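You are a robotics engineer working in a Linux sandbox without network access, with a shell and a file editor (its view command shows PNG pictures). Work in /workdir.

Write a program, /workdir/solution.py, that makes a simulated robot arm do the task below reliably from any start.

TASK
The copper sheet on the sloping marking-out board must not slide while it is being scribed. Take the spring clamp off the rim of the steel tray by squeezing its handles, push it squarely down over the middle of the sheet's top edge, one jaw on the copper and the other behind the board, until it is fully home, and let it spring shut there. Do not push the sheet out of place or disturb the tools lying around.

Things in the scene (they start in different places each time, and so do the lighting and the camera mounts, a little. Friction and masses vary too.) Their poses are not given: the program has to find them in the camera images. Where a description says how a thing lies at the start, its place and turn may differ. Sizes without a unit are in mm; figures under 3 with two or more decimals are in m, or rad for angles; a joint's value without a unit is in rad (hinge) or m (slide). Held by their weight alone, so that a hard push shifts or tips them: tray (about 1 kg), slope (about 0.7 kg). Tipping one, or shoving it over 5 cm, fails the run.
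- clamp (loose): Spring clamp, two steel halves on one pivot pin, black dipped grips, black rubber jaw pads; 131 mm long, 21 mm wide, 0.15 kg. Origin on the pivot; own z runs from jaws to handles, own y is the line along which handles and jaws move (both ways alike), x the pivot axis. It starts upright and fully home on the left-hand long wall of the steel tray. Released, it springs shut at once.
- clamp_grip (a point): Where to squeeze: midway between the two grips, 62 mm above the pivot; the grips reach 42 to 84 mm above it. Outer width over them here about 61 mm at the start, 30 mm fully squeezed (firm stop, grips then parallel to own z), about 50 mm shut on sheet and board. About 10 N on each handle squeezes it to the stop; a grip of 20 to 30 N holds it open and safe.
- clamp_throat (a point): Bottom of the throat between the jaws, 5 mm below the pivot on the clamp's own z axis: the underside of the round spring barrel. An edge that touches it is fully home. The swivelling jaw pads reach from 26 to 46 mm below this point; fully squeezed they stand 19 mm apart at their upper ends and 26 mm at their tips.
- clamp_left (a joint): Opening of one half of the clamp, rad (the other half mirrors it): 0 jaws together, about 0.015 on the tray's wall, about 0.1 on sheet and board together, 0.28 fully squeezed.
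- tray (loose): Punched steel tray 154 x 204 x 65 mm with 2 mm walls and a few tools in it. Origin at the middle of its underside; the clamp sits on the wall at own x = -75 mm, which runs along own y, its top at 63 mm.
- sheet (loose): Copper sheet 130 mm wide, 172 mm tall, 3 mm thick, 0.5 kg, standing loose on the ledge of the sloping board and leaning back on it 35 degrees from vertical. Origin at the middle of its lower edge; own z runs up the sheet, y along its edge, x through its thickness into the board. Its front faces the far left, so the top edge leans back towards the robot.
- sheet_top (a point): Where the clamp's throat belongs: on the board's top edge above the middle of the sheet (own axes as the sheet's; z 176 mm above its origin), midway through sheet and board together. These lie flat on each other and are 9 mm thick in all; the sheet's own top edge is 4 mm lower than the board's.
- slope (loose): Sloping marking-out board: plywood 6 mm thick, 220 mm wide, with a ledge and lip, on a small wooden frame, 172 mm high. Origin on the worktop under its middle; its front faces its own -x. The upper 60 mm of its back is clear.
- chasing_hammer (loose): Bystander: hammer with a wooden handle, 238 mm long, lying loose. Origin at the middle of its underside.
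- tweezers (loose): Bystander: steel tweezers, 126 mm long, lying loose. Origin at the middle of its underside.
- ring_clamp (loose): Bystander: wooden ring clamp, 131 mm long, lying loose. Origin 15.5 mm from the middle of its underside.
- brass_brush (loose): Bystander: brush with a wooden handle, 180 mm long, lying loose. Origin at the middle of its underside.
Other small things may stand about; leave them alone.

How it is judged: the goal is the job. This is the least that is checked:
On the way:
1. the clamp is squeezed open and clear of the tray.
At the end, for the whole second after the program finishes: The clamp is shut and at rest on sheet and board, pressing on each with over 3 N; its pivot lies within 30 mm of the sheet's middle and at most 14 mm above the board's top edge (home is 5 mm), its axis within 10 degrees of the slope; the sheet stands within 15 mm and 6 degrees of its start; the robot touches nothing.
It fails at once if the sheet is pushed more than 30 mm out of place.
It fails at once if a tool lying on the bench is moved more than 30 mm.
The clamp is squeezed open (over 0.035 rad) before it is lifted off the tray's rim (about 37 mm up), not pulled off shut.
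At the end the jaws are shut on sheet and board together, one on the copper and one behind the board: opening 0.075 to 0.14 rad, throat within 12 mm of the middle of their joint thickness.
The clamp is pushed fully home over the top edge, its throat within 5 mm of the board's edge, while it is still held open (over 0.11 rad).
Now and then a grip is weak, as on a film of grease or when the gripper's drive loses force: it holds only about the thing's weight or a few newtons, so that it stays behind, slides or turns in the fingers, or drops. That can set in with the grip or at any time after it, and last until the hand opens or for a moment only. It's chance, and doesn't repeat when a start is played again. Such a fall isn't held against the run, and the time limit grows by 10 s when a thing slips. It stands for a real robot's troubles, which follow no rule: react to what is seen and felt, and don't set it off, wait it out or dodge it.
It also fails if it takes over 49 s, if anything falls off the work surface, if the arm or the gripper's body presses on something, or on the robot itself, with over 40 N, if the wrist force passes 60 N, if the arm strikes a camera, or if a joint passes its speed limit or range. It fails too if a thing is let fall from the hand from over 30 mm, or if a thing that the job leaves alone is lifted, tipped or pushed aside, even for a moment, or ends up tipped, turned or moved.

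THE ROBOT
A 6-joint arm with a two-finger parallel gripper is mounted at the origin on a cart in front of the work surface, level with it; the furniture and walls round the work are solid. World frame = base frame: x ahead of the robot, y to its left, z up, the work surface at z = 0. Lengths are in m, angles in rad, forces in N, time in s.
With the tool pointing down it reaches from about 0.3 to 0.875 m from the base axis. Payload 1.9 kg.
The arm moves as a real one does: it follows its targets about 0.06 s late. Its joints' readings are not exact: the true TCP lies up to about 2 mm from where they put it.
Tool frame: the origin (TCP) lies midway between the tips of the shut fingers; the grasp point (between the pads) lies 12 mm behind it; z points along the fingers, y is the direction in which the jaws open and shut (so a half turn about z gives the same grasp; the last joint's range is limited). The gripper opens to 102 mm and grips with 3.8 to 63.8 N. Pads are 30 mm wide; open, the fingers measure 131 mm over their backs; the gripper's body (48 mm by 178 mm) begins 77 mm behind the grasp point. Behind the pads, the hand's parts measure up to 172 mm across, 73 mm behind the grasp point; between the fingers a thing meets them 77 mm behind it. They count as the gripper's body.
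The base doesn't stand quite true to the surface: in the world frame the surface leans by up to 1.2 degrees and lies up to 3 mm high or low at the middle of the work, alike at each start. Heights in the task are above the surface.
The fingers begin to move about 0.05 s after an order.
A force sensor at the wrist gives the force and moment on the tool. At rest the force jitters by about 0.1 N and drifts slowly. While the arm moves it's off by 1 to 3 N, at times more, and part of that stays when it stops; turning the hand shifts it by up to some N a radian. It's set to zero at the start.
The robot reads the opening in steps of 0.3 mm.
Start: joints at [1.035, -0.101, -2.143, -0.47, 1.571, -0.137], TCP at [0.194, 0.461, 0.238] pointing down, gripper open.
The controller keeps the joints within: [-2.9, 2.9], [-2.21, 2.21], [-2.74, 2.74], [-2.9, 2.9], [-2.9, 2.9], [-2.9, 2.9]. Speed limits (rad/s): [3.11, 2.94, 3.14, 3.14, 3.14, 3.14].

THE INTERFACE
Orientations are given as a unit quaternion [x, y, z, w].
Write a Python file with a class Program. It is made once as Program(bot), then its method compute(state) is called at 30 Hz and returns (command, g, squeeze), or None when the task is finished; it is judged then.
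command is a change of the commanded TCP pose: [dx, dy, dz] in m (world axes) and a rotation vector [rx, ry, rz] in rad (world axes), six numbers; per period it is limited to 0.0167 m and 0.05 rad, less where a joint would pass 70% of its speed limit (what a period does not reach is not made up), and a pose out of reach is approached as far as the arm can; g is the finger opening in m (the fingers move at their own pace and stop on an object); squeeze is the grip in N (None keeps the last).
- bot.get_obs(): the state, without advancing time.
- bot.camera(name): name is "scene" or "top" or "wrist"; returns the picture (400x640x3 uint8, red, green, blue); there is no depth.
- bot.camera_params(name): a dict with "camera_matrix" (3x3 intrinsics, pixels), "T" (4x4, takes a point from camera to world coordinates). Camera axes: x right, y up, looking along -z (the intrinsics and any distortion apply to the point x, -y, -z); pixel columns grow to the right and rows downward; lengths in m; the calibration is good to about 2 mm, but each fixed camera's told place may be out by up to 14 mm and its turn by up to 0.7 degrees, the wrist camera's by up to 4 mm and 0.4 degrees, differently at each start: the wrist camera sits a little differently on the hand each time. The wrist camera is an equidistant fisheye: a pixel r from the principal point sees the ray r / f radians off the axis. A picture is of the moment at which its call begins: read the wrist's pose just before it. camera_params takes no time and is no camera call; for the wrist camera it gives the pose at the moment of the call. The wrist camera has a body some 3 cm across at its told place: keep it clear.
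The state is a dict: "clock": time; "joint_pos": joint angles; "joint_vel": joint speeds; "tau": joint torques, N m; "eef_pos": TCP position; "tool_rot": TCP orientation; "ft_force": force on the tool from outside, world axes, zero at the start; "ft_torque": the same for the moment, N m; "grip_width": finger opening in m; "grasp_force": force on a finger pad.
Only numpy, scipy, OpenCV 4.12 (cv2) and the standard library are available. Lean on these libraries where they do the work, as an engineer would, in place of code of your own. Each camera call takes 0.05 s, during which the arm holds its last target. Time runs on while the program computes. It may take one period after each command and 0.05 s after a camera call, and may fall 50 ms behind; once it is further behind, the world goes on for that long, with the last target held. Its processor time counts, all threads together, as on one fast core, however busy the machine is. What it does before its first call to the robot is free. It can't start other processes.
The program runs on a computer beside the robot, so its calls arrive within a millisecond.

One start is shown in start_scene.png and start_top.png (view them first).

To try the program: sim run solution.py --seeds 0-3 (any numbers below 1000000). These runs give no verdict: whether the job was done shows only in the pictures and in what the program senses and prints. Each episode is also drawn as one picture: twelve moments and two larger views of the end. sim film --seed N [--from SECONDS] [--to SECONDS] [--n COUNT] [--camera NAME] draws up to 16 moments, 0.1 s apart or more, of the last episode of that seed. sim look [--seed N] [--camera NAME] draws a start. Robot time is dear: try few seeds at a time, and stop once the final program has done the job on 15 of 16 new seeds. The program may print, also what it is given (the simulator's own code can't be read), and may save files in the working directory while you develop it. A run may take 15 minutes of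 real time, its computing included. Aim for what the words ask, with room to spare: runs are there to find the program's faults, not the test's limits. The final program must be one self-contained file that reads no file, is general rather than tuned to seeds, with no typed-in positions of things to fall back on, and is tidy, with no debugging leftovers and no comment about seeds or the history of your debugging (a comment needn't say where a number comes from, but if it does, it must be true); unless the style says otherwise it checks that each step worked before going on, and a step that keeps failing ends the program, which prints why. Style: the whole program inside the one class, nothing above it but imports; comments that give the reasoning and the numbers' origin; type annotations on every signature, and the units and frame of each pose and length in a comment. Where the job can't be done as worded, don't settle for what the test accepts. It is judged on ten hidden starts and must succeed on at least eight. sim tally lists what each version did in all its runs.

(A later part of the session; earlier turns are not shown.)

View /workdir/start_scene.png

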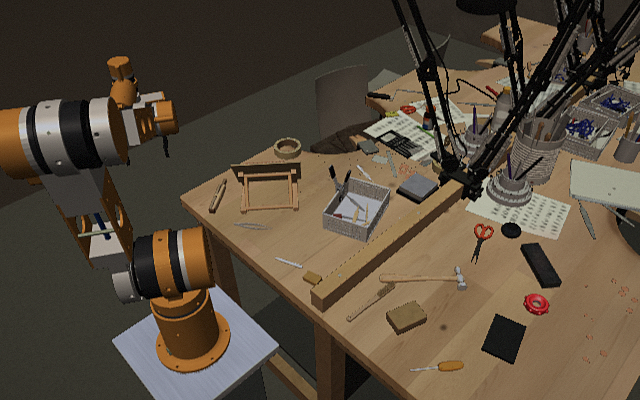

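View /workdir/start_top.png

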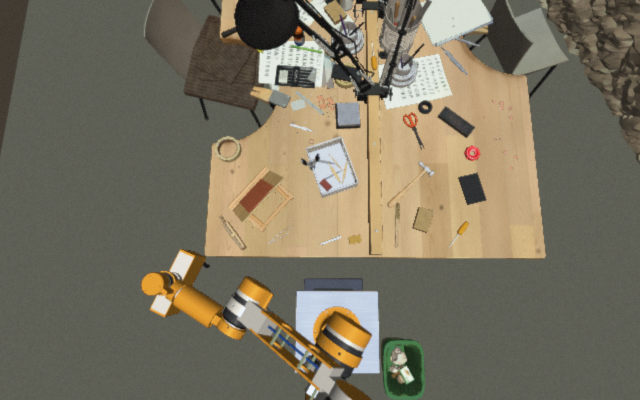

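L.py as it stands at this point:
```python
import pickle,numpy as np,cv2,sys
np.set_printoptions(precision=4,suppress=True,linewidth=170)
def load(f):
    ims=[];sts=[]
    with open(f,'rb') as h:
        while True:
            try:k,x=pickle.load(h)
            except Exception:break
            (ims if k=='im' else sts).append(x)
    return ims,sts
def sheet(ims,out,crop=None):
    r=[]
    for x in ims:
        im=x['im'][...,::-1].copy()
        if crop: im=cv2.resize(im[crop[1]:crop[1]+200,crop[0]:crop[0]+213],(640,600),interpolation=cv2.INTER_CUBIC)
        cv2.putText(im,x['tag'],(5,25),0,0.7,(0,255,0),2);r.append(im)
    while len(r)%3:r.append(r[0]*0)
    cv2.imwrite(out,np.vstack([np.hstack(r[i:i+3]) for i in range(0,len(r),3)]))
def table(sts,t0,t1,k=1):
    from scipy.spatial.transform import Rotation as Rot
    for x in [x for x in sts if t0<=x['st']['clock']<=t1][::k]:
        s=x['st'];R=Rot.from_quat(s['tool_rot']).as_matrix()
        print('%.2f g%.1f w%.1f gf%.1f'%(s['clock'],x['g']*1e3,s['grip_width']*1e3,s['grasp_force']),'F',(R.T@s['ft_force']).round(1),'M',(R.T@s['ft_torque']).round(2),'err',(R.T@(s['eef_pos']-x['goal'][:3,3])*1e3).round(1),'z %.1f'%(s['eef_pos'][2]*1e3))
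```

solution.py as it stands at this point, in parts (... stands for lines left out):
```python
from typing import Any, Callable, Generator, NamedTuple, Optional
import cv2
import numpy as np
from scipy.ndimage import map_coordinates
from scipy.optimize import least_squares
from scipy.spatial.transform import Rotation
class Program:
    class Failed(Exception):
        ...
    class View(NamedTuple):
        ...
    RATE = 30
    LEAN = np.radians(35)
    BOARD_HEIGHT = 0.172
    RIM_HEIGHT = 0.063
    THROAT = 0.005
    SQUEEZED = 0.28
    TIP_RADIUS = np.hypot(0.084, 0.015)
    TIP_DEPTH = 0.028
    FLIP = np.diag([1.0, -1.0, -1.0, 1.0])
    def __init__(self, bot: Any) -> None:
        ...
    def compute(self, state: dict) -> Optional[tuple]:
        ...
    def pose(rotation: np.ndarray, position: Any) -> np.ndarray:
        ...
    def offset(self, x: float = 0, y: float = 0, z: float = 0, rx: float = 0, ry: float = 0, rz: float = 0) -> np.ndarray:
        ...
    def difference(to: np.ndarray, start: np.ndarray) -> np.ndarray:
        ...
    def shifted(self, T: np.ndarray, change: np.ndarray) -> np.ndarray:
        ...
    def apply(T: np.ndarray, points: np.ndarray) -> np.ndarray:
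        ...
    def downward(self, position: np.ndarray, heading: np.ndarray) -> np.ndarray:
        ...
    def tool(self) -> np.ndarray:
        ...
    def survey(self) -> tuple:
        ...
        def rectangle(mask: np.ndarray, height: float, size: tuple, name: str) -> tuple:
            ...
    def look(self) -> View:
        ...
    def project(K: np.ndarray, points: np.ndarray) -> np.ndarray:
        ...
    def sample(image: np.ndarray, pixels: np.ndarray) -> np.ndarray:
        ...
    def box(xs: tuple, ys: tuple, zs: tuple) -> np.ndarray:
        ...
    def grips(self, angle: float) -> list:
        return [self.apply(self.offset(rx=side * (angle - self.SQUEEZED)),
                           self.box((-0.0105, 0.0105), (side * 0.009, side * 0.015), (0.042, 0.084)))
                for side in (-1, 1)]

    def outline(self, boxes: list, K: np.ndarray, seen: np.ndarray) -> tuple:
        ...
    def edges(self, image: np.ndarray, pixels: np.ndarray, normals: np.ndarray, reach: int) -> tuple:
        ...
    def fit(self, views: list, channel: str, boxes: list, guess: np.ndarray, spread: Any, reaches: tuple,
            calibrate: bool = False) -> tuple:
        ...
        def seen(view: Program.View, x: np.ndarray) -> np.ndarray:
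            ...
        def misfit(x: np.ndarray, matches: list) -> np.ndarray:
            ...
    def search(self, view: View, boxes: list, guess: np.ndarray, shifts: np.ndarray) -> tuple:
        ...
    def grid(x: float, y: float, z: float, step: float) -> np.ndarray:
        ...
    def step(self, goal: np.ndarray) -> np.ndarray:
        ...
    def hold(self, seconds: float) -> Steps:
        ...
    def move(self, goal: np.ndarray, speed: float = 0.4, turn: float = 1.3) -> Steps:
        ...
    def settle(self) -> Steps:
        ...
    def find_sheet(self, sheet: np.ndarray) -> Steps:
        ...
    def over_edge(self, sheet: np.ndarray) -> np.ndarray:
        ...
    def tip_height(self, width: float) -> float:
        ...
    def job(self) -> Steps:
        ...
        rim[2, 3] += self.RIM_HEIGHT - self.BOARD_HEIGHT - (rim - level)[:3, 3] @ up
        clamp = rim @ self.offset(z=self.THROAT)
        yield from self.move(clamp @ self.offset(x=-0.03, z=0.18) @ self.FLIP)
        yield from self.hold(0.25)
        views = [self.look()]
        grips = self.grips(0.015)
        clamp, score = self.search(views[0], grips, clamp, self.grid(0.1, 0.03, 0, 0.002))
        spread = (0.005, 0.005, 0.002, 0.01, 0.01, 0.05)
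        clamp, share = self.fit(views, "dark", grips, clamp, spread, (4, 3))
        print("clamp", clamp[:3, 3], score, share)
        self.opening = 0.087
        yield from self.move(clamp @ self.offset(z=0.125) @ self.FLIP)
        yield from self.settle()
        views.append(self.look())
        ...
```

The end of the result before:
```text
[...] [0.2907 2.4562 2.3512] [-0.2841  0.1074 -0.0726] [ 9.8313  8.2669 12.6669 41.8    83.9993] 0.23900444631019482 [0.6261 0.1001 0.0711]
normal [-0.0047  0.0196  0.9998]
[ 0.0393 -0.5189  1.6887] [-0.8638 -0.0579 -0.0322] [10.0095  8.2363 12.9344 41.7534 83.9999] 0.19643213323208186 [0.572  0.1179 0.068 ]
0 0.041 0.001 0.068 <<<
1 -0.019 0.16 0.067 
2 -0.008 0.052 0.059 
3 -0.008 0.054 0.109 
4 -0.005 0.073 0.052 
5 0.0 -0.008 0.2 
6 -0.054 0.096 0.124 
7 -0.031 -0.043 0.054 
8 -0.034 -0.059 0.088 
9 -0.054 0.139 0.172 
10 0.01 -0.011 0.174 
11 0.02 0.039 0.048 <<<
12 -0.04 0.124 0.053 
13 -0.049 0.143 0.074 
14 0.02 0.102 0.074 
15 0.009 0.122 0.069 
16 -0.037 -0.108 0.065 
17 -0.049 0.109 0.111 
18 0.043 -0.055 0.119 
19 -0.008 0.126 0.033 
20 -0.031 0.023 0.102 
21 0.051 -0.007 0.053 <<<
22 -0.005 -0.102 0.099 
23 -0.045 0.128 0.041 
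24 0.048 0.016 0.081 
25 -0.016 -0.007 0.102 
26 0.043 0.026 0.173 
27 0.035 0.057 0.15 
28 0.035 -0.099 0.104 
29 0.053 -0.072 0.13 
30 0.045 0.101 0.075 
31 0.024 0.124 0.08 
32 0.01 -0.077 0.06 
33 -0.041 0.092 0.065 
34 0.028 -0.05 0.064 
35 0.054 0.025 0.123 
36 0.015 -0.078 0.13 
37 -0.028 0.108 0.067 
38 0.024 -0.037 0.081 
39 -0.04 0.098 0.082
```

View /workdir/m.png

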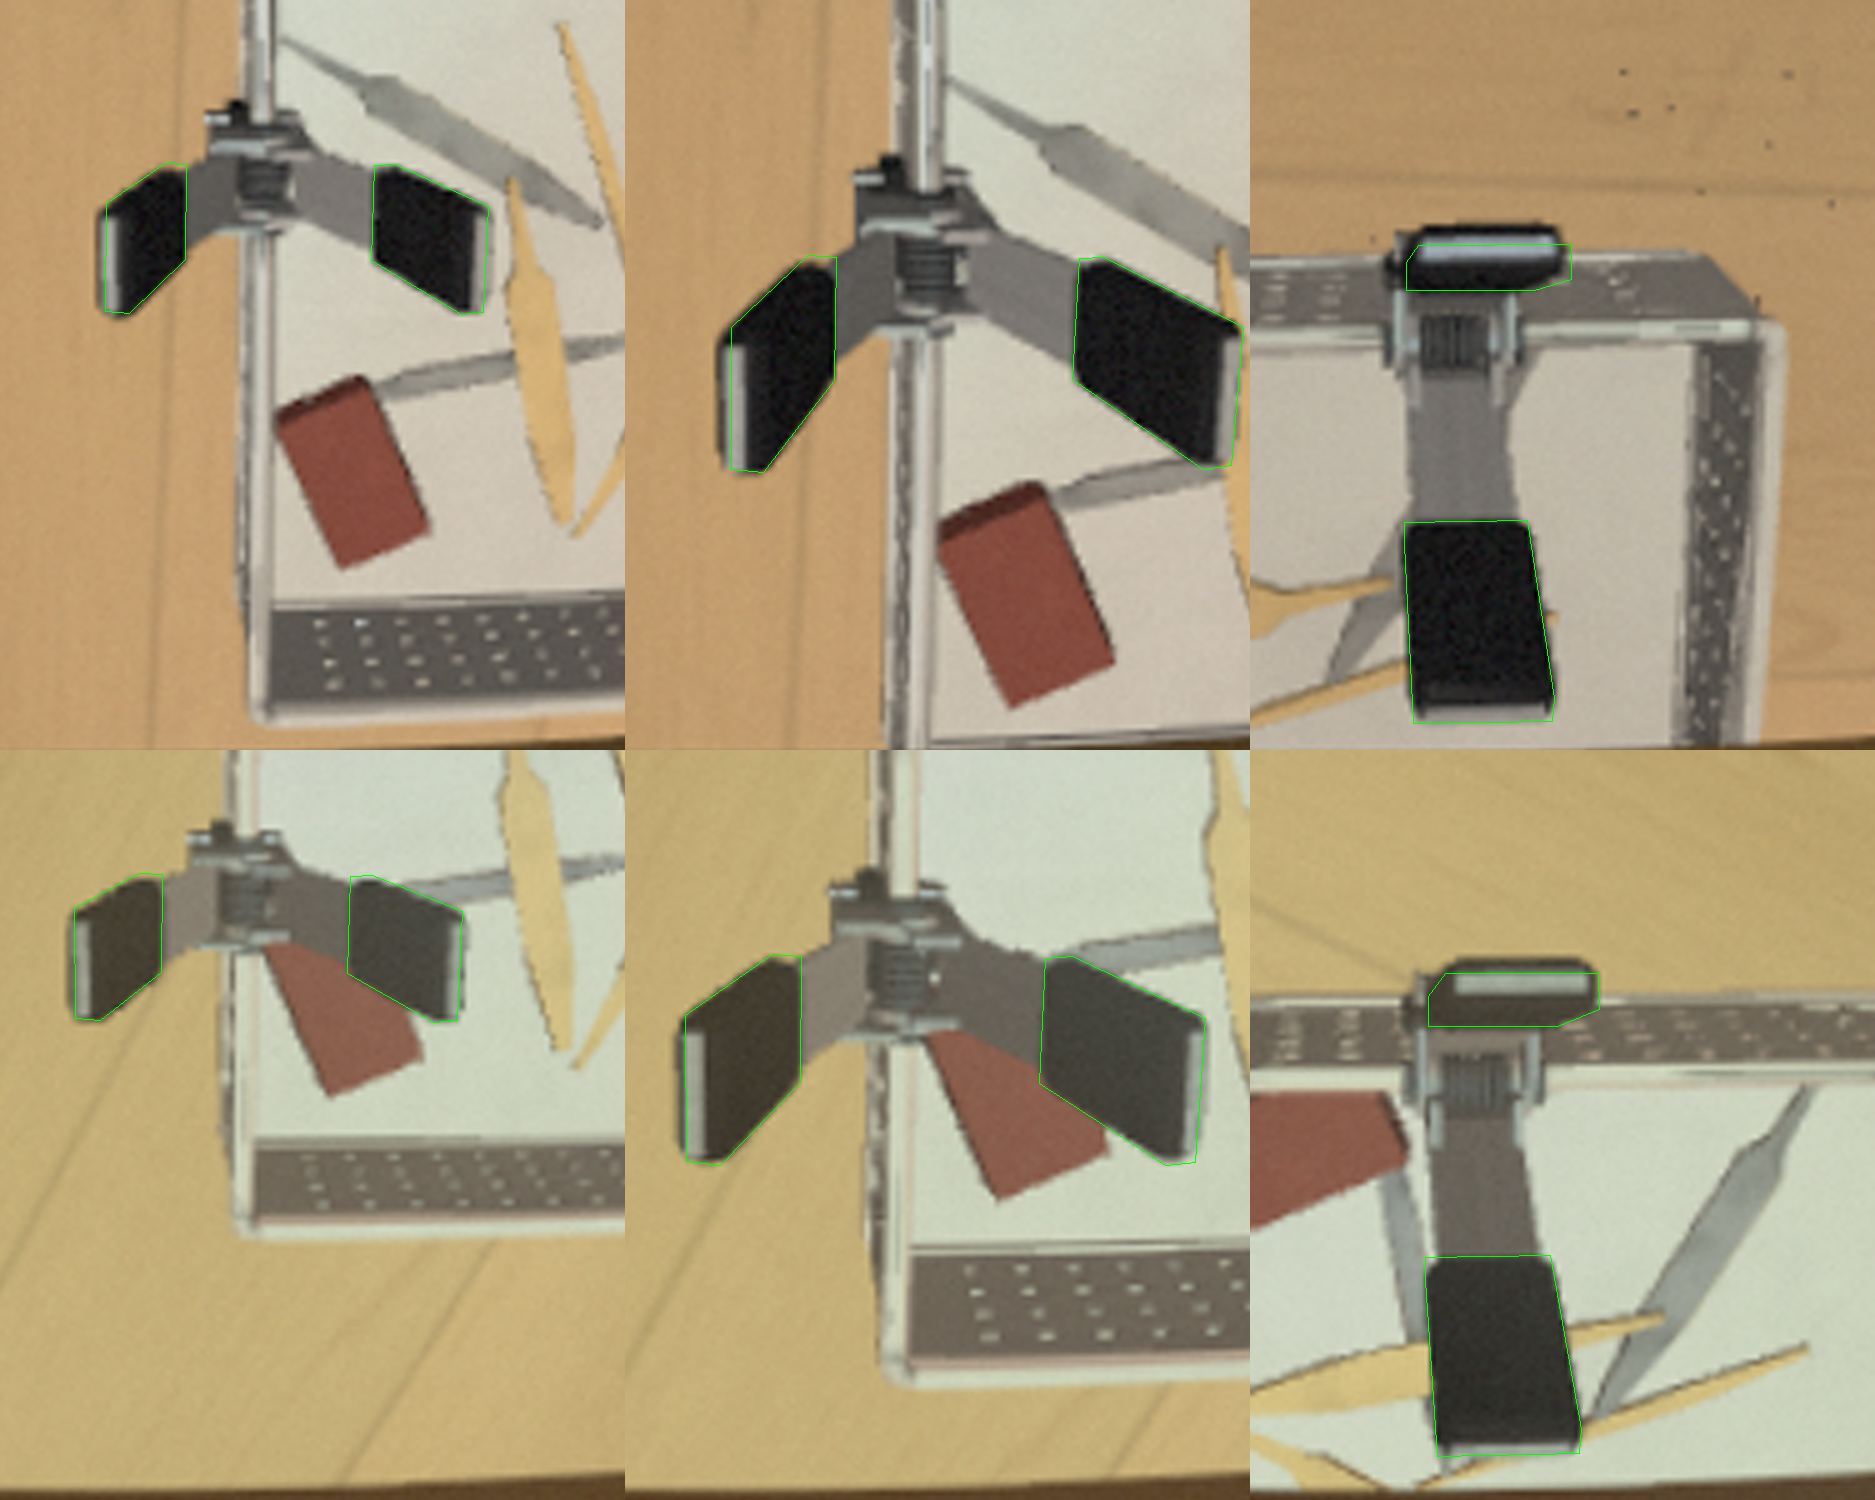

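```bash
cd /workdir; sed -i 's/(-0.0105, 0.0105), (side \* 0.009, side \* 0.015)/(-0.010, 0.010), (side * 0.0083, side * 0.013)/; s/spread = (0.005, 0.005, 0.002, 0.01, 0.01, 0.05)/spread = (0.005, 0.005, 0.0007, 0.005, 0.005, 0.05)/' solution.py; cat solution.py harness.txt > dev.py; sim run dev.py --seeds 1; python3 -c "
from L import *
import glob
i,s=load(sorted(glob.glob('d/r_*'))[-1]);sheet(i[3:],'m.png');table(s,8,30,2)"
```

View /workdir/m.png

```text
seed 1: ran (20.32 s)
  peaks (forces smoothed over 0.04 s; joint_speed as a share of its limit): {'wrist_N': 5.69, 'joint_speed': 0.47}
  printed:
    /workdir/d/r_21798540.pkl
    sheet [0.5744 0.2823 0.1667] 1.0
    sheet [0.5762 0.283  0.1677] 1.0 [-0.0003  0.0003  0.0015  0.0028 -0.006   0.0004]
    clamp [0.5718 0.1182 0.0657] 0.47066718 1.0
    clamp [0.5718 0.1181 0.0666] 1.0 in sheet [ 0.1542  0.0551 -0.103 ]
    give [ 0.      0.     -0.0003] 0.029064 10.6833
    contact 0.002333333333333348 [-1.5076  0.9963 -5.7726] [ 0.0005 -0.0004  0.0011] 16.7
    give [ 0. -0.  0.] 18.25
seed 1 drawn, picture: /workdir/pics/film_4_1.png
1 run
8.00 g87.0 w86.8 gf0.0 F [-0.9 -1.  -0.9] M [ 0.01 -0.   -0.  ] err [-0.5 -0.4 -7.2] z 162.3
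8.07 g87.0 w86.8 gf0.0 F [-0.9 -2.6  0.1] M [ 0.01 -0.   -0.01] err [-0.6 -0.5 -7. ] z 154.4
8.13 g87.0 w86.8 gf0.0 F [ 0.  -0.1 -0.1] M [ 0.01  0.   -0.  ] err [-0.7 -0.5 -6.6] z 146.5
8.20 g87.0 w86.8 gf0.0 F [ 0.4 -1.5  0.8] M [ 0.02 -0.   -0.  ] err [-0.8 -0.6 -5.8] z 138.6
8.27 g87.0 w86.8 gf0.0 F [-1.  -0.5 -0. ] M [ 0.01 -0.    0.  ] err [-1.  -0.6 -4.5] z 131.2
8.33 g87.0 w86.8 gf0.0 F [-1.3 -0.3  0.1] M [0.01 0.   0.  ] err [-1.  -0.7 -2.8] z 124.4
8.40 g87.0 w86.8 gf0.0 F [-0.   0.2 -0.3] M [ 0.02 -0.    0.  ] err [-1.1 -0.7 -0.9] z 118.9
8.47 g87.0 w86.8 gf0.0 F [-0.3 -0.1  0.9] M [0.02 0.   0.  ] err [-1.  -0.8  1.2] z 114.8
8.53 g87.0 w86.8 gf0.0 F [-0.8 -0.5  0.4] M [ 0.02 -0.01 -0.  ] err [-0.9 -0.8  3.4] z 112.3
8.60 g87.0 w86.8 gf0.0 F [-0.7 -0.7  0.4] M [ 0.02 -0.01  0.  ] err [-0.8 -0.7  3.9] z 111.8
8.67 g87.0 w86.8 gf0.0 F [-0.7 -0.5  0. ] M [ 0.02  0.   -0.  ] err [-0.6 -0.6  3.5] z 112.2
8.73 g87.0 w86.8 gf0.0 F [-0.4  0.   0.1] M [ 0.02  0.   -0.  ] err [-0.4 -0.5  2.9] z 112.8
8.80 g87.0 w86.8 gf0.0 F [-0.6 -0.1  0.3] M [ 0.02 -0.01  0.  ] err [-0.3 -0.5  2.4] z 113.3
8.87 g87.0 w86.8 gf0.0 F [-1.  0. -0.] M [ 0.02 -0.   -0.01] err [-0.  -0.3  1.2] z 114.5
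8.93 g87.0 w86.8 gf0.0 F [-1.  -0.6  0.3] M [ 0.02 -0.01 -0.  ] err [ 0.3 -0.1 -0.2] z 115.9
9.00 g87.0 w86.8 gf0.0 F [-0.7 -0.2 -0.1] M [ 0.02 -0.01 -0.  ] err [ 0.4 -0.1 -0.9] z 116.7
9.12 g87.0 w86.8 gf0.0 F [-0.6 -0.2  0. ] M [ 0.02 -0.01 -0.  ] err [ 0.3 -0.1 -0.9] z 116.6
9.18 g85.2 w86.8 gf0.0 F [-0.5 -0.1  0. ] M [ 0.02 -0.   -0.  ] err [ 0.3 -0.1 -0.9] z 116.6
9.25 g81.6 w86.5 gf0.0 F [-0.3 -0.2 -0. ] M [ 0.03 -0.   -0.01] err [ 0.3 -0.1 -0.8] z 116.6
9.32 g78.0 w83.7 gf0.0 F [-0.5 -0.3  0.1] M [ 0.02 -0.01 -0.  ] err [ 0.2 -0.2 -0.7] z 116.5
9.38 g74.4 w80.3 gf0.0 F [-0.8 -0.3  0. ] M [ 0.02 -0.01 -0.  ] err [ 0.2 -0.2 -0.6] z 116.3
9.45 g70.8 w76.8 gf0.0 F [-0.6 -0.3 -0. ] M [ 0.03 -0.01  0.  ] err [ 0.2 -0.2 -0.4] z 116.2
9.52 g67.2 w73.4 gf0.0 F [-0.6 -0.3  0. ] M [ 0.02 -0.01  0.  ] err [ 0.1 -0.2  0.5] z 116.0
9.58 g63.6 w69.9 gf4.6 F [-0.6 -0.7 -3.1] M [ 0.07 -0.02 -0.01] err [ 0.1 -0.   1.2] z 116.2
9.65 g60.0 w66.1 gf5.1 F [-0.5 -0.4 -4.9] M [ 0.18  0.   -0.  ] err [0.1 0.  1.4] z 116.9
9.72 g56.4 w62.6 gf5.2 F [-0.3 -0.1 -3.1] M [0.05 0.03 0.  ] err [-0.1 -0.   1.3] z 117.7
9.78 g52.8 w59.2 gf5.3 F [-0.4  0.3 -1.7] M [-0.04  0.06  0.  ] err [-0.4 -0.1  1.2] z 118.5
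9.85 g49.2 w55.4 gf5.6 F [-0.4  0.1 -1.1] M [-0.05  0.08  0.  ] err [-0.4 -0.   1.1] z 119.2
9.92 g45.6 w51.9 gf5.9 F [-0.5 -0.2 -0.4] M [-0.03  0.07 -0.  ] err [-0.4 -0.   1. ] z 119.9
9.98 g42.0 w48.1 gf6.2 F [-0.2 -0.3 -0.2] M [-0.01  0.07  0.  ] err [-0.4  0.   0.9] z 120.4
10.05 g38.4 w44.6 gf6.5 F [ 0.2 -0.  -0.5] M [-0.01  0.08 -0.  ] err [-0.4  0.1  0.8] z 121.0
10.12 g34.8 w41.2 gf6.9 F [-0.4  0.1 -0.1] M [-0.    0.05 -0.01] err [-0.4  0.1  0.7] z 121.5
10.18 g31.2 w37.4 gf7.6 F [-0.4 -0.2 -0.4] M [ 0. -0.  0.] err [-0.3  0.1  0.7] z 122.0
10.25 g27.6 w33.9 gf8.1 F [-0.5  0.1 -0.2] M [-0.02 -0.04  0.  ] err [-0.3  0.1  0.6] z 122.4
10.32 g24.0 w30.4 gf9.2 F [-0.6 -0.1  0. ] M [ 0.13 -0.07  0.  ] err [-0.3  0.1  0.2] z 122.7
10.38 g20.4 w29.1 gf30.0 F [-0.4  0.   1.3] M [ 0.02 -0.   -0.  ] err [-0.3  0.2 -0. ] z 123.0
10.45 g16.8 w29.1 gf30.0 F [-0.4 -0.2  1.1] M [ 0.02 -0.    0.  ] err [-0.3  0.1 -0. ] z 122.9
10.52 g15.0 w29.1 gf30.0 F [-0.5 -0.   1.1] M [ 0.02  0.   -0.  ] err [-0.3  0.1 -0. ] z 122.9
10.58 g15.0 w29.1 gf30.0 F [-0.4 -0.   1.2] M [ 0.02 -0.01 -0.01] err [-0.3  0.1 -0. ] z 122.9
10.65 g15.0 w29.1 gf30.0 F [-0.4 -0.1  1.1] M [0.02 0.   0.02] err [-0.3  0.1 -0. ] z 122.9
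10.77 g15.0 w29.1 gf30.0 F [-0.6 -0.1  1.5] M [ 0.02 -0.02  0.  ] err [-0.3  0.2  1.9] z 123.0
10.83 g15.0 w29.1 gf30.0 F [-0.5 -0.9  1.8] M [ 0.02  0.01 -0.  ] err [-0.5  0.1  7. ] z 123.2
10.90 g15.0 w29.1 gf30.0 F [-0.3 -0.6  2. ] M [ 0.03 -0.02 -0.01] err [-1.3 -0.2 13. ] z 125.6
10.97 g15.0 w29.1 gf30.0 F [-0.5 -0.4  0.8] M [ 0.03 -0.01 -0.  ] err [-1.4 -0.1 16.9] z 132.6
11.03 g15.0 w29.1 gf30.0 F [-2.1  0.2  0.7] M [ 0.03 -0.01  0.  ] err [-1.2  0.4 19.1] z 143.4
11.10 g15.0 w29.1 gf30.0 F [-1.3 -0.2  1. ] M [ 0.02 -0.01 -0.  ] err [-0.9  0.7 20.4] z 156.6
11.17 g15.0 w29.1 gf30.0 F [-1.  -0.3  2.1] M [ 0.02 -0.01  0.  ] err [-0.7  0.8 21.3] z 171.3
11.23 g15.0 w29.1 gf30.0 F [ 0.1 -1.5  0.8] M [ 0.02 -0.01 -0.  ] err [-0.5  0.9 21.6] z 187.2
11.30 g15.0 w29.1 gf30.0 F [-0.9 -2.1  0.8] M [ 0.02 -0.01 -0.  ] err [-0.4  0.9 21.4] z 203.7
11.37 g15.0 w29.1 gf30.0 F [ 0.6 -0.5  0. ] M [ 0.03 -0.01  0.  ] err [-0.3  0.9 20.6] z 220.5
11.43 g15.0 w29.1 gf30.0 F [-2.1  0.6  2.7] M [ 0.03 -0.02 -0.  ] err [-0.2  1.  19.1] z 237.1
11.50 g15.0 w29.1 gf30.0 F [-1.3  0.   1.9] M [ 0.03 -0.01 -0.  ] err [-0.1  1.  17.1] z 252.9
11.57 g15.0 w29.1 gf30.0 F [-1.4  0.1  1.2] M [ 0.03 -0.02  0.  ] err [-0.   1.  14.5] z 267.5
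11.63 g15.0 w29.1 gf30.0 F [-2.1 -0.3  0.9] M [ 0.03 -0.02 -0.01] err [ 0.   1.1 11.3] z 280.5
11.70 g15.0 w29.1 gf30.0 F [-1.3 -0.5  2.2] M [ 0.03 -0.02  0.  ] err [0.1 1.1 7.5] z 291.2
11.77 g15.0 w29.1 gf30.0 F [-0.4 -0.  -0.1] M [ 0.03 -0.02 -0.  ] err [0.3 1.2 3. ] z 299.4
11.83 g15.0 w29.1 gf30.0 F [-0.6 -0.  -0.6] M [ 0.02 -0.02  0.  ] err [ 0.4  1.1 -1.4] z 304.3
11.90 g15.0 w29.1 gf30.0 F [-0.4 -0.3  0.3] M [0.01 0.01 0.01] err [ 0.3  0.9 -2.4] z 305.3
11.97 g15.0 w29.1 gf30.0 F [-0.5  0.6  1.4] M [ 0.02 -0.02  0.  ] err [ 0.1  0.7 -1.6] z 304.5
12.03 g15.0 w29.1 gf30.0 F [-0.2  0.2  1.4] M [ 0.02 -0.01  0.01] err [-0.1  0.7 -0.8] z 303.6
12.15 g15.0 w29.1 gf30.0 F [-0.5  0.3  1.5] M [-0.03 -0.03  0.  ] err [-0.5  1.9 -0.4] z 302.9
12.22 g15.0 w29.1 gf30.0 F [0.1 0.1 0.2] M [ 0.   -0.02 -0.  ] err [-0.8  2.8 -0.4] z 302.2
12.28 g15.0 w29.1 gf30.0 F [-0.4  0.   2. ] M [-0.01 -0.01 -0.  ] err [-1.   3.7 -0.4] z 301.0
12.35 g15.0 w29.1 gf30.0 F [0.3 0.6 2.1] M [-0.05 -0.03  0.01] err [-1.   4.9 -0.7] z 300.0
12.42 g15.0 w29.1 gf30.0 F [-1.4  0.4 -0.2] M [-0.09 -0.04 -0.  ] err [-0.9  6.1 -1.3] z 298.8
12.48 g15.0 w29.1 gf30.0 F [-1.7 -0.7  0.9] M [-0.13 -0.05  0.01] err [-0.6  7.2 -2. ] z 297.6
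12.55 g15.0 w29.1 gf30.0 F [ 0.5 -0.  -0.5] M [-0.19 -0.06  0.01] err [-0.1  7.9 -2.7] z 296.1
12.62 g15.0 w29.1 gf30.0 F [0.1 0.4 0.6] M [-0.25 -0.08  0.01] err [ 0.6  8.3 -3.4] z 294.5
12.68 g15.0 w29.1 gf30.0 F [-1.4  0.2 -0. ] M [-0.29 -0.09  0.01] err [ 1.2  8.4 -3.9] z 292.7
12.75 g15.0 w29.1 gf30.0 F [-1.9  1.8 -0.9] M [-0.36 -0.09  0.01] err [ 1.8  8.2 -4.4] z 291.0
12.82 g15.0 w29.1 gf30.0 F [-0.4  0.7  1.1] M [-0.42 -0.09  0.01] err [ 2.4  7.8 -4.8] z 289.2
12.88 g15.0 w29.1 gf30.0 F [-0.2  1.1  1.1] M [-0.47 -0.09  0.01] err [ 2.8  7.1 -4.9] z 287.4
12.95 g15.0 w29.1 gf30.0 F [-0.  -0.3  0.3] M [-0.52 -0.08  0.02] err [ 3.   6.2 -4.8] z 285.7
13.02 g15.0 w29.1 gf30.0 F [-1.9  2.   0.5] M [-0.57 -0.08  0.01] err [ 2.8  5.2 -4.6] z 284.2
13.08 g15.0 w29.1 gf30.0 F [-2.3  0.2  2.3] M [-0.61 -0.07  0.02] err [ 2.5  4.  -4.2] z 283.0
13.15 g15.0 w29.1 gf30.0 F [-2.  -0.3  1.1] M [-0.64 -0.07  0.02] err [ 1.8  3.1 -3.2] z 281.5
13.22 g15.0 w29.1 gf30.0 F [0.2 0.8 0.5] M [-0.66 -0.06  0.03] err [ 0.8  2.4 -1.7] z 279.9
13.28 g15.0 w29.1 gf30.0 F [-1.1  0.7  2.2] M [-0.69 -0.05  0.02] err [-0.2  2.   0.1] z 278.4
13.35 g15.0 w29.1 gf30.0 F [-1.   1.9  2. ] M [-0.73 -0.06  0.03] err [-1.   1.8  1.5] z 277.3
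13.42 g15.0 w29.1 gf30.0 F [-1.2  1.8  1.1] M [-0.7  -0.02  0.02] err [-0.9  1.4  1.4] z 277.6
13.48 g15.0 w29.1 gf30.0 F [-1.3  1.8  1. ] M [-0.71 -0.02  0.02] err [-0.7  0.9  1. ] z 278.2
13.55 g15.0 w29.1 gf30.0 F [-1.2  1.2  1.1] M [-0.71 -0.02  0.02] err [-0.5  0.4  0.5] z 278.9
13.62 g15.0 w29.1 gf30.0 F [-1.3  1.6  1.3] M [-0.71 -0.03  0.02] err [-0.3 -0.1  0.1] z 279.6
13.68 g15.0 w29.1 gf30.0 F [-0.7  1.6  1.4] M [-0.71 -0.02  0.02] err [ 0.  -0.3 -0.3] z 280.0
13.80 g15.0 w29.1 gf30.0 F [-1.1  1.5  1.4] M [-0.71 -0.02  0.02] err [ 0.2 -0.3 -0.5] z 280.1
13.87 g15.0 w29.1 gf30.0 F [-1.1  1.4  1.6] M [-0.72 -0.03  0.01] err [ 0.3 -0.3 -1.9] z 280.2
13.93 g15.0 w29.1 gf30.0 F [-1.4  1.5  1.1] M [-0.73 -0.03  0.02] err [ 0.6 -0.6 -4.7] z 280.5
14.00 g15.0 w29.1 gf30.0 F [-1.   1.5  0.5] M [-0.68 -0.01  0.02] err [ 1.4 -1.2 -6.4] z 280.1
14.07 g15.0 w29.1 gf30.0 F [-1.   1.8  0.6] M [-0.72 -0.02  0.03] err [ 1.5 -0.9 -5.9] z 277.3
14.13 g15.0 w29.1 gf30.0 F [-1.   1.5  1.3] M [-0.72 -0.02  0.02] err [ 1.4 -0.5 -5. ] z 274.1
14.20 g15.0 w29.1 gf30.0 F [-0.7  0.9  0.5] M [-0.72 -0.02  0.02] err [ 1.1 -0.3 -4.4] z 271.3
14.27 g15.0 w29.1 gf30.0 F [-1.2  1.6  0.7] M [-0.72 -0.02  0.01] err [ 0.8 -0.3 -4.1] z 268.9
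14.33 g15.0 w29.1 gf30.0 F [-1.6  1.6  0.9] M [-0.71 -0.02  0.02] err [ 0.7 -0.3 -4.1] z 266.7
14.40 g15.0 w29.1 gf30.0 F [-1.3  1.1  1. ] M [-0.72 -0.02  0.02] err [ 0.6 -0.4 -4.1] z 264.6
14.47 g15.0 w29.1 gf30.0 F [-1.9  0.9  2.2] M [-0.71 -0.02  0.03] err [ 0.5 -0.4 -4.2] z 262.4
14.53 g15.0 w29.1 gf30.0 F [-1.7  1.4  1.8] M [-0.71 -0.02  0.02] err [ 0.5 -0.4 -4.2] z 260.2
14.60 g15.0 w29.1 gf30.0 F [-1.   1.2  2. ] M [-0.71 -0.02  0.01] err [ 0.4 -0.3 -4.1] z 257.9
14.67 g15.0 w29.1 gf30.0 F [-0.9  1.3  1.2] M [-0.72 -0.02  0.02] err [ 0.3 -0.2 -4. ] z 255.5
14.73 g15.0 w29.1 gf30.0 F [-1.6  1.5  1.1] M [-0.72 -0.03  0.02] err [ 0.2  0.  -3.9] z 253.1
14.80 g15.0 w29.1 gf30.0 F [-0.7  1.6  1.3] M [-0.72 -0.02  0.02] err [ 0.   0.2 -3.7] z 250.7
14.87 g15.0 w29.1 gf30.0 F [-1.3  1.6  0.6] M [-0.72 -0.03  0.03] err [-0.   0.3 -3.6] z 248.4
14.93 g15.0 w29.1 gf30.0 F [-1.4  1.7  1.3] M [-0.72 -0.02  0.03] err [ 0.1  0.2 -3.8] z 246.4
15.00 g15.0 w29.1 gf30.0 F [-0.6  1.4  0.5] M [-0.71 -0.01  0.03] err [ 0.2  0.  -3.9] z 244.3
15.07 g15.0 w29.1 gf30.0 F [-1.2  1.2  0.9] M [-0.71 -0.02  0.03] err [ 0.3 -0.1 -4. ] z 242.3
15.13 g15.0 w29.1 gf30.0 F [-1.2  1.9  0.9] M [-0.72 -0.02  0.02] err [ 0.3 -0.1 -4. ] z 240.2
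15.20 g15.0 w29.1 gf30.0 F [-1.3  2.5  1.6] M [-0.71 -0.02  0.02] err [ 0.4 -0.2 -4. ] z 238.0
15.27 g15.0 w29.1 gf30.0 F [-1.7  1.   1.7] M [-0.72 -0.03  0.02] err [ 0.4 -0.2 -4. ] z 235.8
15.33 g15.0 w29.1 gf30.0 F [-1.   2.   1.5] M [-0.71 -0.02  0.02] err [ 0.4 -0.2 -4. ] z 233.7
15.40 g15.0 w29.1 gf30.0 F [-0.7  1.3  1. ] M [-0.71 -0.02  0.03] err [ 0.4 -0.3 -4.1] z 231.5
15.47 g15.0 w29.1 gf30.0 F [-1.3  1.9  1.1] M [-0.72 -0.02  0.02] err [ 0.4 -0.3 -4.1] z 229.3
15.53 g15.0 w29.1 gf30.0 F [-1.5  1.1  1.4] M [-0.68 -0.01  0.02] err [ 0.4 -0.3 -2.1] z 227.1
15.60 g15.0 w29.1 gf30.0 F [-1.6  2.1  1.8] M [-0.73 -0.02  0.02] err [ 0.1  0.2 -0.5] z 225.0
15.67 g15.0 w29.1 gf30.0 F [-1.6  2.   1.8] M [-0.73 -0.03  0.02] err [ 0.1  0.3 -0.5] z 224.5
15.73 g15.0 w29.1 gf30.0 F [-1.5  1.5  1.8] M [-0.71 -0.03  0.02] err [ 0.4 -0.2 -1.4] z 224.9
15.80 g15.0 w29.1 gf30.0 F [-1.3  1.7  1.6] M [-0.7  -0.03  0.03] err [ 0.6 -0.6 -2. ] z 225.0
15.87 g15.0 w29.1 gf30.0 F [-1.5  1.8  1.1] M [-0.71 -0.03  0.02] err [ 0.6 -0.7 -2. ] z 224.6
15.93 g15.0 w29.1 gf30.0 F [-1.4  1.3  1.3] M [-0.72 -0.02  0.02] err [ 0.6 -0.5 -1.9] z 223.8
16.00 g15.0 w29.1 gf30.0 F [-1.   1.8  1. ] M [-0.71 -0.03  0.02] err [ 0.5 -0.4 -1.7] z 223.0
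16.07 g15.0 w29.1 gf30.0 F [-1.6  2.1  1.4] M [-0.72 -0.02  0.02] err [ 0.5 -0.3 -1.5] z 222.3
16.13 g15.0 w29.1 gf30.0 F [-1.7  2.   1.2] M [-0.71 -0.02  0.02] err [ 0.4 -0.3 -1.5] z 221.7
16.20 g15.0 w29.1 gf30.0 F [-1.8  1.6  1.2] M [-0.72 -0.03  0.03] err [ 0.5 -0.3 -1.5] z 221.2
16.27 g15.0 w29.1 gf30.0 F [-1.4  1.2  1.5] M [-0.71 -0.02  0.02] err [ 0.4 -0.3 -1.5] z 220.7
16.33 g15.0 w29.1 gf30.0 F [-1.2  1.3  1.1] M [-0.72 -0.02  0.02] err [ 0.5 -0.3 -1.5] z 220.1
16.40 g15.0 w29.1 gf30.0 F [-1.3  1.5  1.3] M [-0.71 -0.02  0.02] err [ 0.4 -0.3 -1.5] z 219.5
16.47 g15.0 w29.1 gf30.0 F [-1.3  1.7  1.6] M [-0.71 -0.02  0.02] err [ 0.4 -0.3 -1.5] z 219.0
16.53 g15.0 w29.1 gf30.0 F [-1.5  1.6  1.4] M [-0.72 -0.03  0.02] err [ 0.4 -0.3 -1.5] z 218.4
16.60 g15.0 w29.1 gf30.0 F [-1.3  1.6  1.4] M [-0.71 -0.02  0.02] err [ 0.4 -0.3 -1.5] z 217.9
16.67 g15.0 w29.1 gf30.0 F [-1.2  1.6  1.1] M [-0.71 -0.02  0.02] err [ 0.4 -0.3 -1.5] z 217.3
16.78 g30.4 w29.1 gf30.0 F [-3.1  1.8 -5.3] M [-0.77 -0.49  0.01] err [ 0.8 -0.6 -1.1] z 217.1
16.85 g32.8 w29.4 gf17.7 F [-2.8  1.7 -4.4] M [-0.73 -0.44  0.02] err [ 0.8 -0.7 -1. ] z 217.1
16.92 g35.2 w31.5 gf8.2 F [-1.5  1.6 -0.2] M [-0.76 -0.11  0.02] err [ 0.8 -0.7 -1.2] z 217.1
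16.98 g37.6 w33.9 gf7.8 F [-1.4  1.3  0.4] M [-0.69 -0.01  0.02] err [ 0.7 -0.7 -1.3] z 216.9
17.05 g40.0 w36.0 gf7.8 F [-1.   0.8 -1.8] M [-0.5   0.05  0.02] err [ 0.5 -0.5 -1.2] z 216.5
17.12 g42.4 w38.4 gf7.4 F [-1.   0.7 -1.8] M [-0.47  0.03  0.02] err [ 0.5 -0.5 -1.2] z 216.2
17.18 g44.8 w40.8 gf6.9 F [-1.2  0.4 -1.8] M [-0.44  0.02  0.01] err [ 0.5 -0.5 -1.2] z 216.0
17.25 g47.2 w43.3 gf6.6 F [-1.3  0.5 -1.7] M [-0.43  0.01  0.02] err [ 0.5 -0.5 -1.2] z 215.7
17.32 g49.6 w45.7 gf6.4 F [-1.1  0.6 -1.9] M [-0.42  0.    0.02] err [ 0.5 -0.5 -1.2] z 215.4
17.38 g52.0 w48.1 gf6.2 F [-1.3  0.7 -1.7] M [-0.41  0.    0.02] err [ 0.5 -0.5 -1.2] z 215.1
17.45 g54.4 w50.5 gf6.0 F [-1.2  0.1 -2.2] M [-0.42 -0.    0.02] err [ 0.5 -0.4 -1.2] z 214.7
17.52 g56.8 w52.9 gf5.8 F [-1.   0.3 -1.8] M [-0.42 -0.    0.03] err [ 0.4 -0.4 -1.2] z 214.4
17.58 g59.2 w55.4 gf5.5 F [-1.2  0.5 -2. ] M [-0.47 -0.01  0.02] err [ 0.4 -0.4 -1.2] z 214.0
17.65 g61.6 w57.8 gf4.6 F [-1.6  1.6 -3.7] M [-0.75 -0.05  0.05] err [ 0.5 -0.1 -0.9] z 213.5
17.72 g64.0 w59.9 gf0.0 F [-1.2  0.5  0.8] M [-0.52 -0.03  0.02] err [ 0.4  0.1 -0.4] z 213.0
17.78 g66.4 w62.3 gf0.0 F [-1.3  0.5  0.3] M [-0.5  -0.02  0.02] err [ 0.3  0.1 -0.1] z 212.8
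17.85 g68.8 w64.7 gf0.0 F [-1.2  0.4  0.2] M [-0.5  -0.02  0.02] err [ 0.2  0.1 -0.1] z 212.8
17.92 g71.2 w67.1 gf0.0 F [-1.2  0.4  0.3] M [-0.51 -0.02  0.02] err [ 0.3  0.1 -0.1] z 212.8
17.98 g73.6 w69.5 gf0.0 F [-1.3  0.6  0.3] M [-0.51 -0.02  0.02] err [ 0.2  0.1 -0.1] z 212.8
18.05 g76.0 w72.0 gf0.0 F [-1.3  0.4  0.2] M [-0.5  -0.02  0.01] err [ 0.2  0.  -0.2] z 212.8
18.12 g78.4 w74.4 gf0.0 F [-1.1  0.5  0.2] M [-0.51 -0.03  0.02] err [ 0.2  0.  -0.1] z 212.8
18.18 g80.0 w76.8 gf0.0 F [-1.3  0.4  0.1] M [-0.51 -0.02  0.02] err [ 0.2  0.  -0.1] z 212.8
18.25 g80.0 w78.9 gf0.0 F [-1.1  0.4 -0. ] M [-0.51 -0.02  0.01] err [ 0.2 -0.   0.7] z 212.9
18.37 g80.0 w79.9 gf0.0 F [-0.8  0.6  0.5] M [-0.49 -0.02  0.02] err [ 0.3 -0.3  6.5] z 213.4
18.43 g80.0 w79.9 gf0.0 F [-0.9  0.3  1.2] M [-0.5  -0.02  0.03] err [-0.3  0.  14.7] z 215.0
18.50 g80.0 w79.9 gf0.0 F [-2.2  0.3  0.6] M [-0.52 -0.02  0.02] err [-0.9  0.8 19.8] z 220.7
18.57 g80.0 w79.9 gf0.0 F [-2.5  1.7 -0.9] M [-0.53 -0.03  0.02] err [-0.7  0.3 19.5] z 231.5
18.63 g80.0 w79.9 gf0.0 F [-1.2  1.3  0. ] M [-0.51 -0.02  0.02] err [-0.  -1.1 15. ] z 244.6
18.70 g80.0 w79.9 gf0.0 F [-0.5  1.3 -1.8] M [-0.51 -0.03  0.02] err [ 0.8 -2.6  7.3] z 256.9
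18.77 g80.0 w79.9 gf0.0 F [-2.   0.1 -1.4] M [-0.51 -0.03  0.02] err [ 1.6 -3.9 -2. ] z 266.0
18.83 g80.0 w79.9 gf0.0 F [-1.4 -0.1 -1.6] M [-0.47 -0.03  0.02] err [ 2.1 -4.6 -6.2] z 269.8
18.90 g80.0 w79.9 gf0.0 F [-1.   0.5 -1.2] M [-0.49 -0.03  0.03] err [ 1.7 -2.9 -4.2] z 267.3
18.97 g80.0 w79.9 gf0.0 F [-1.5  0.9  0.8] M [-0.53 -0.02  0.03] err [ 0.9 -0.3 -0.8] z 263.0
```

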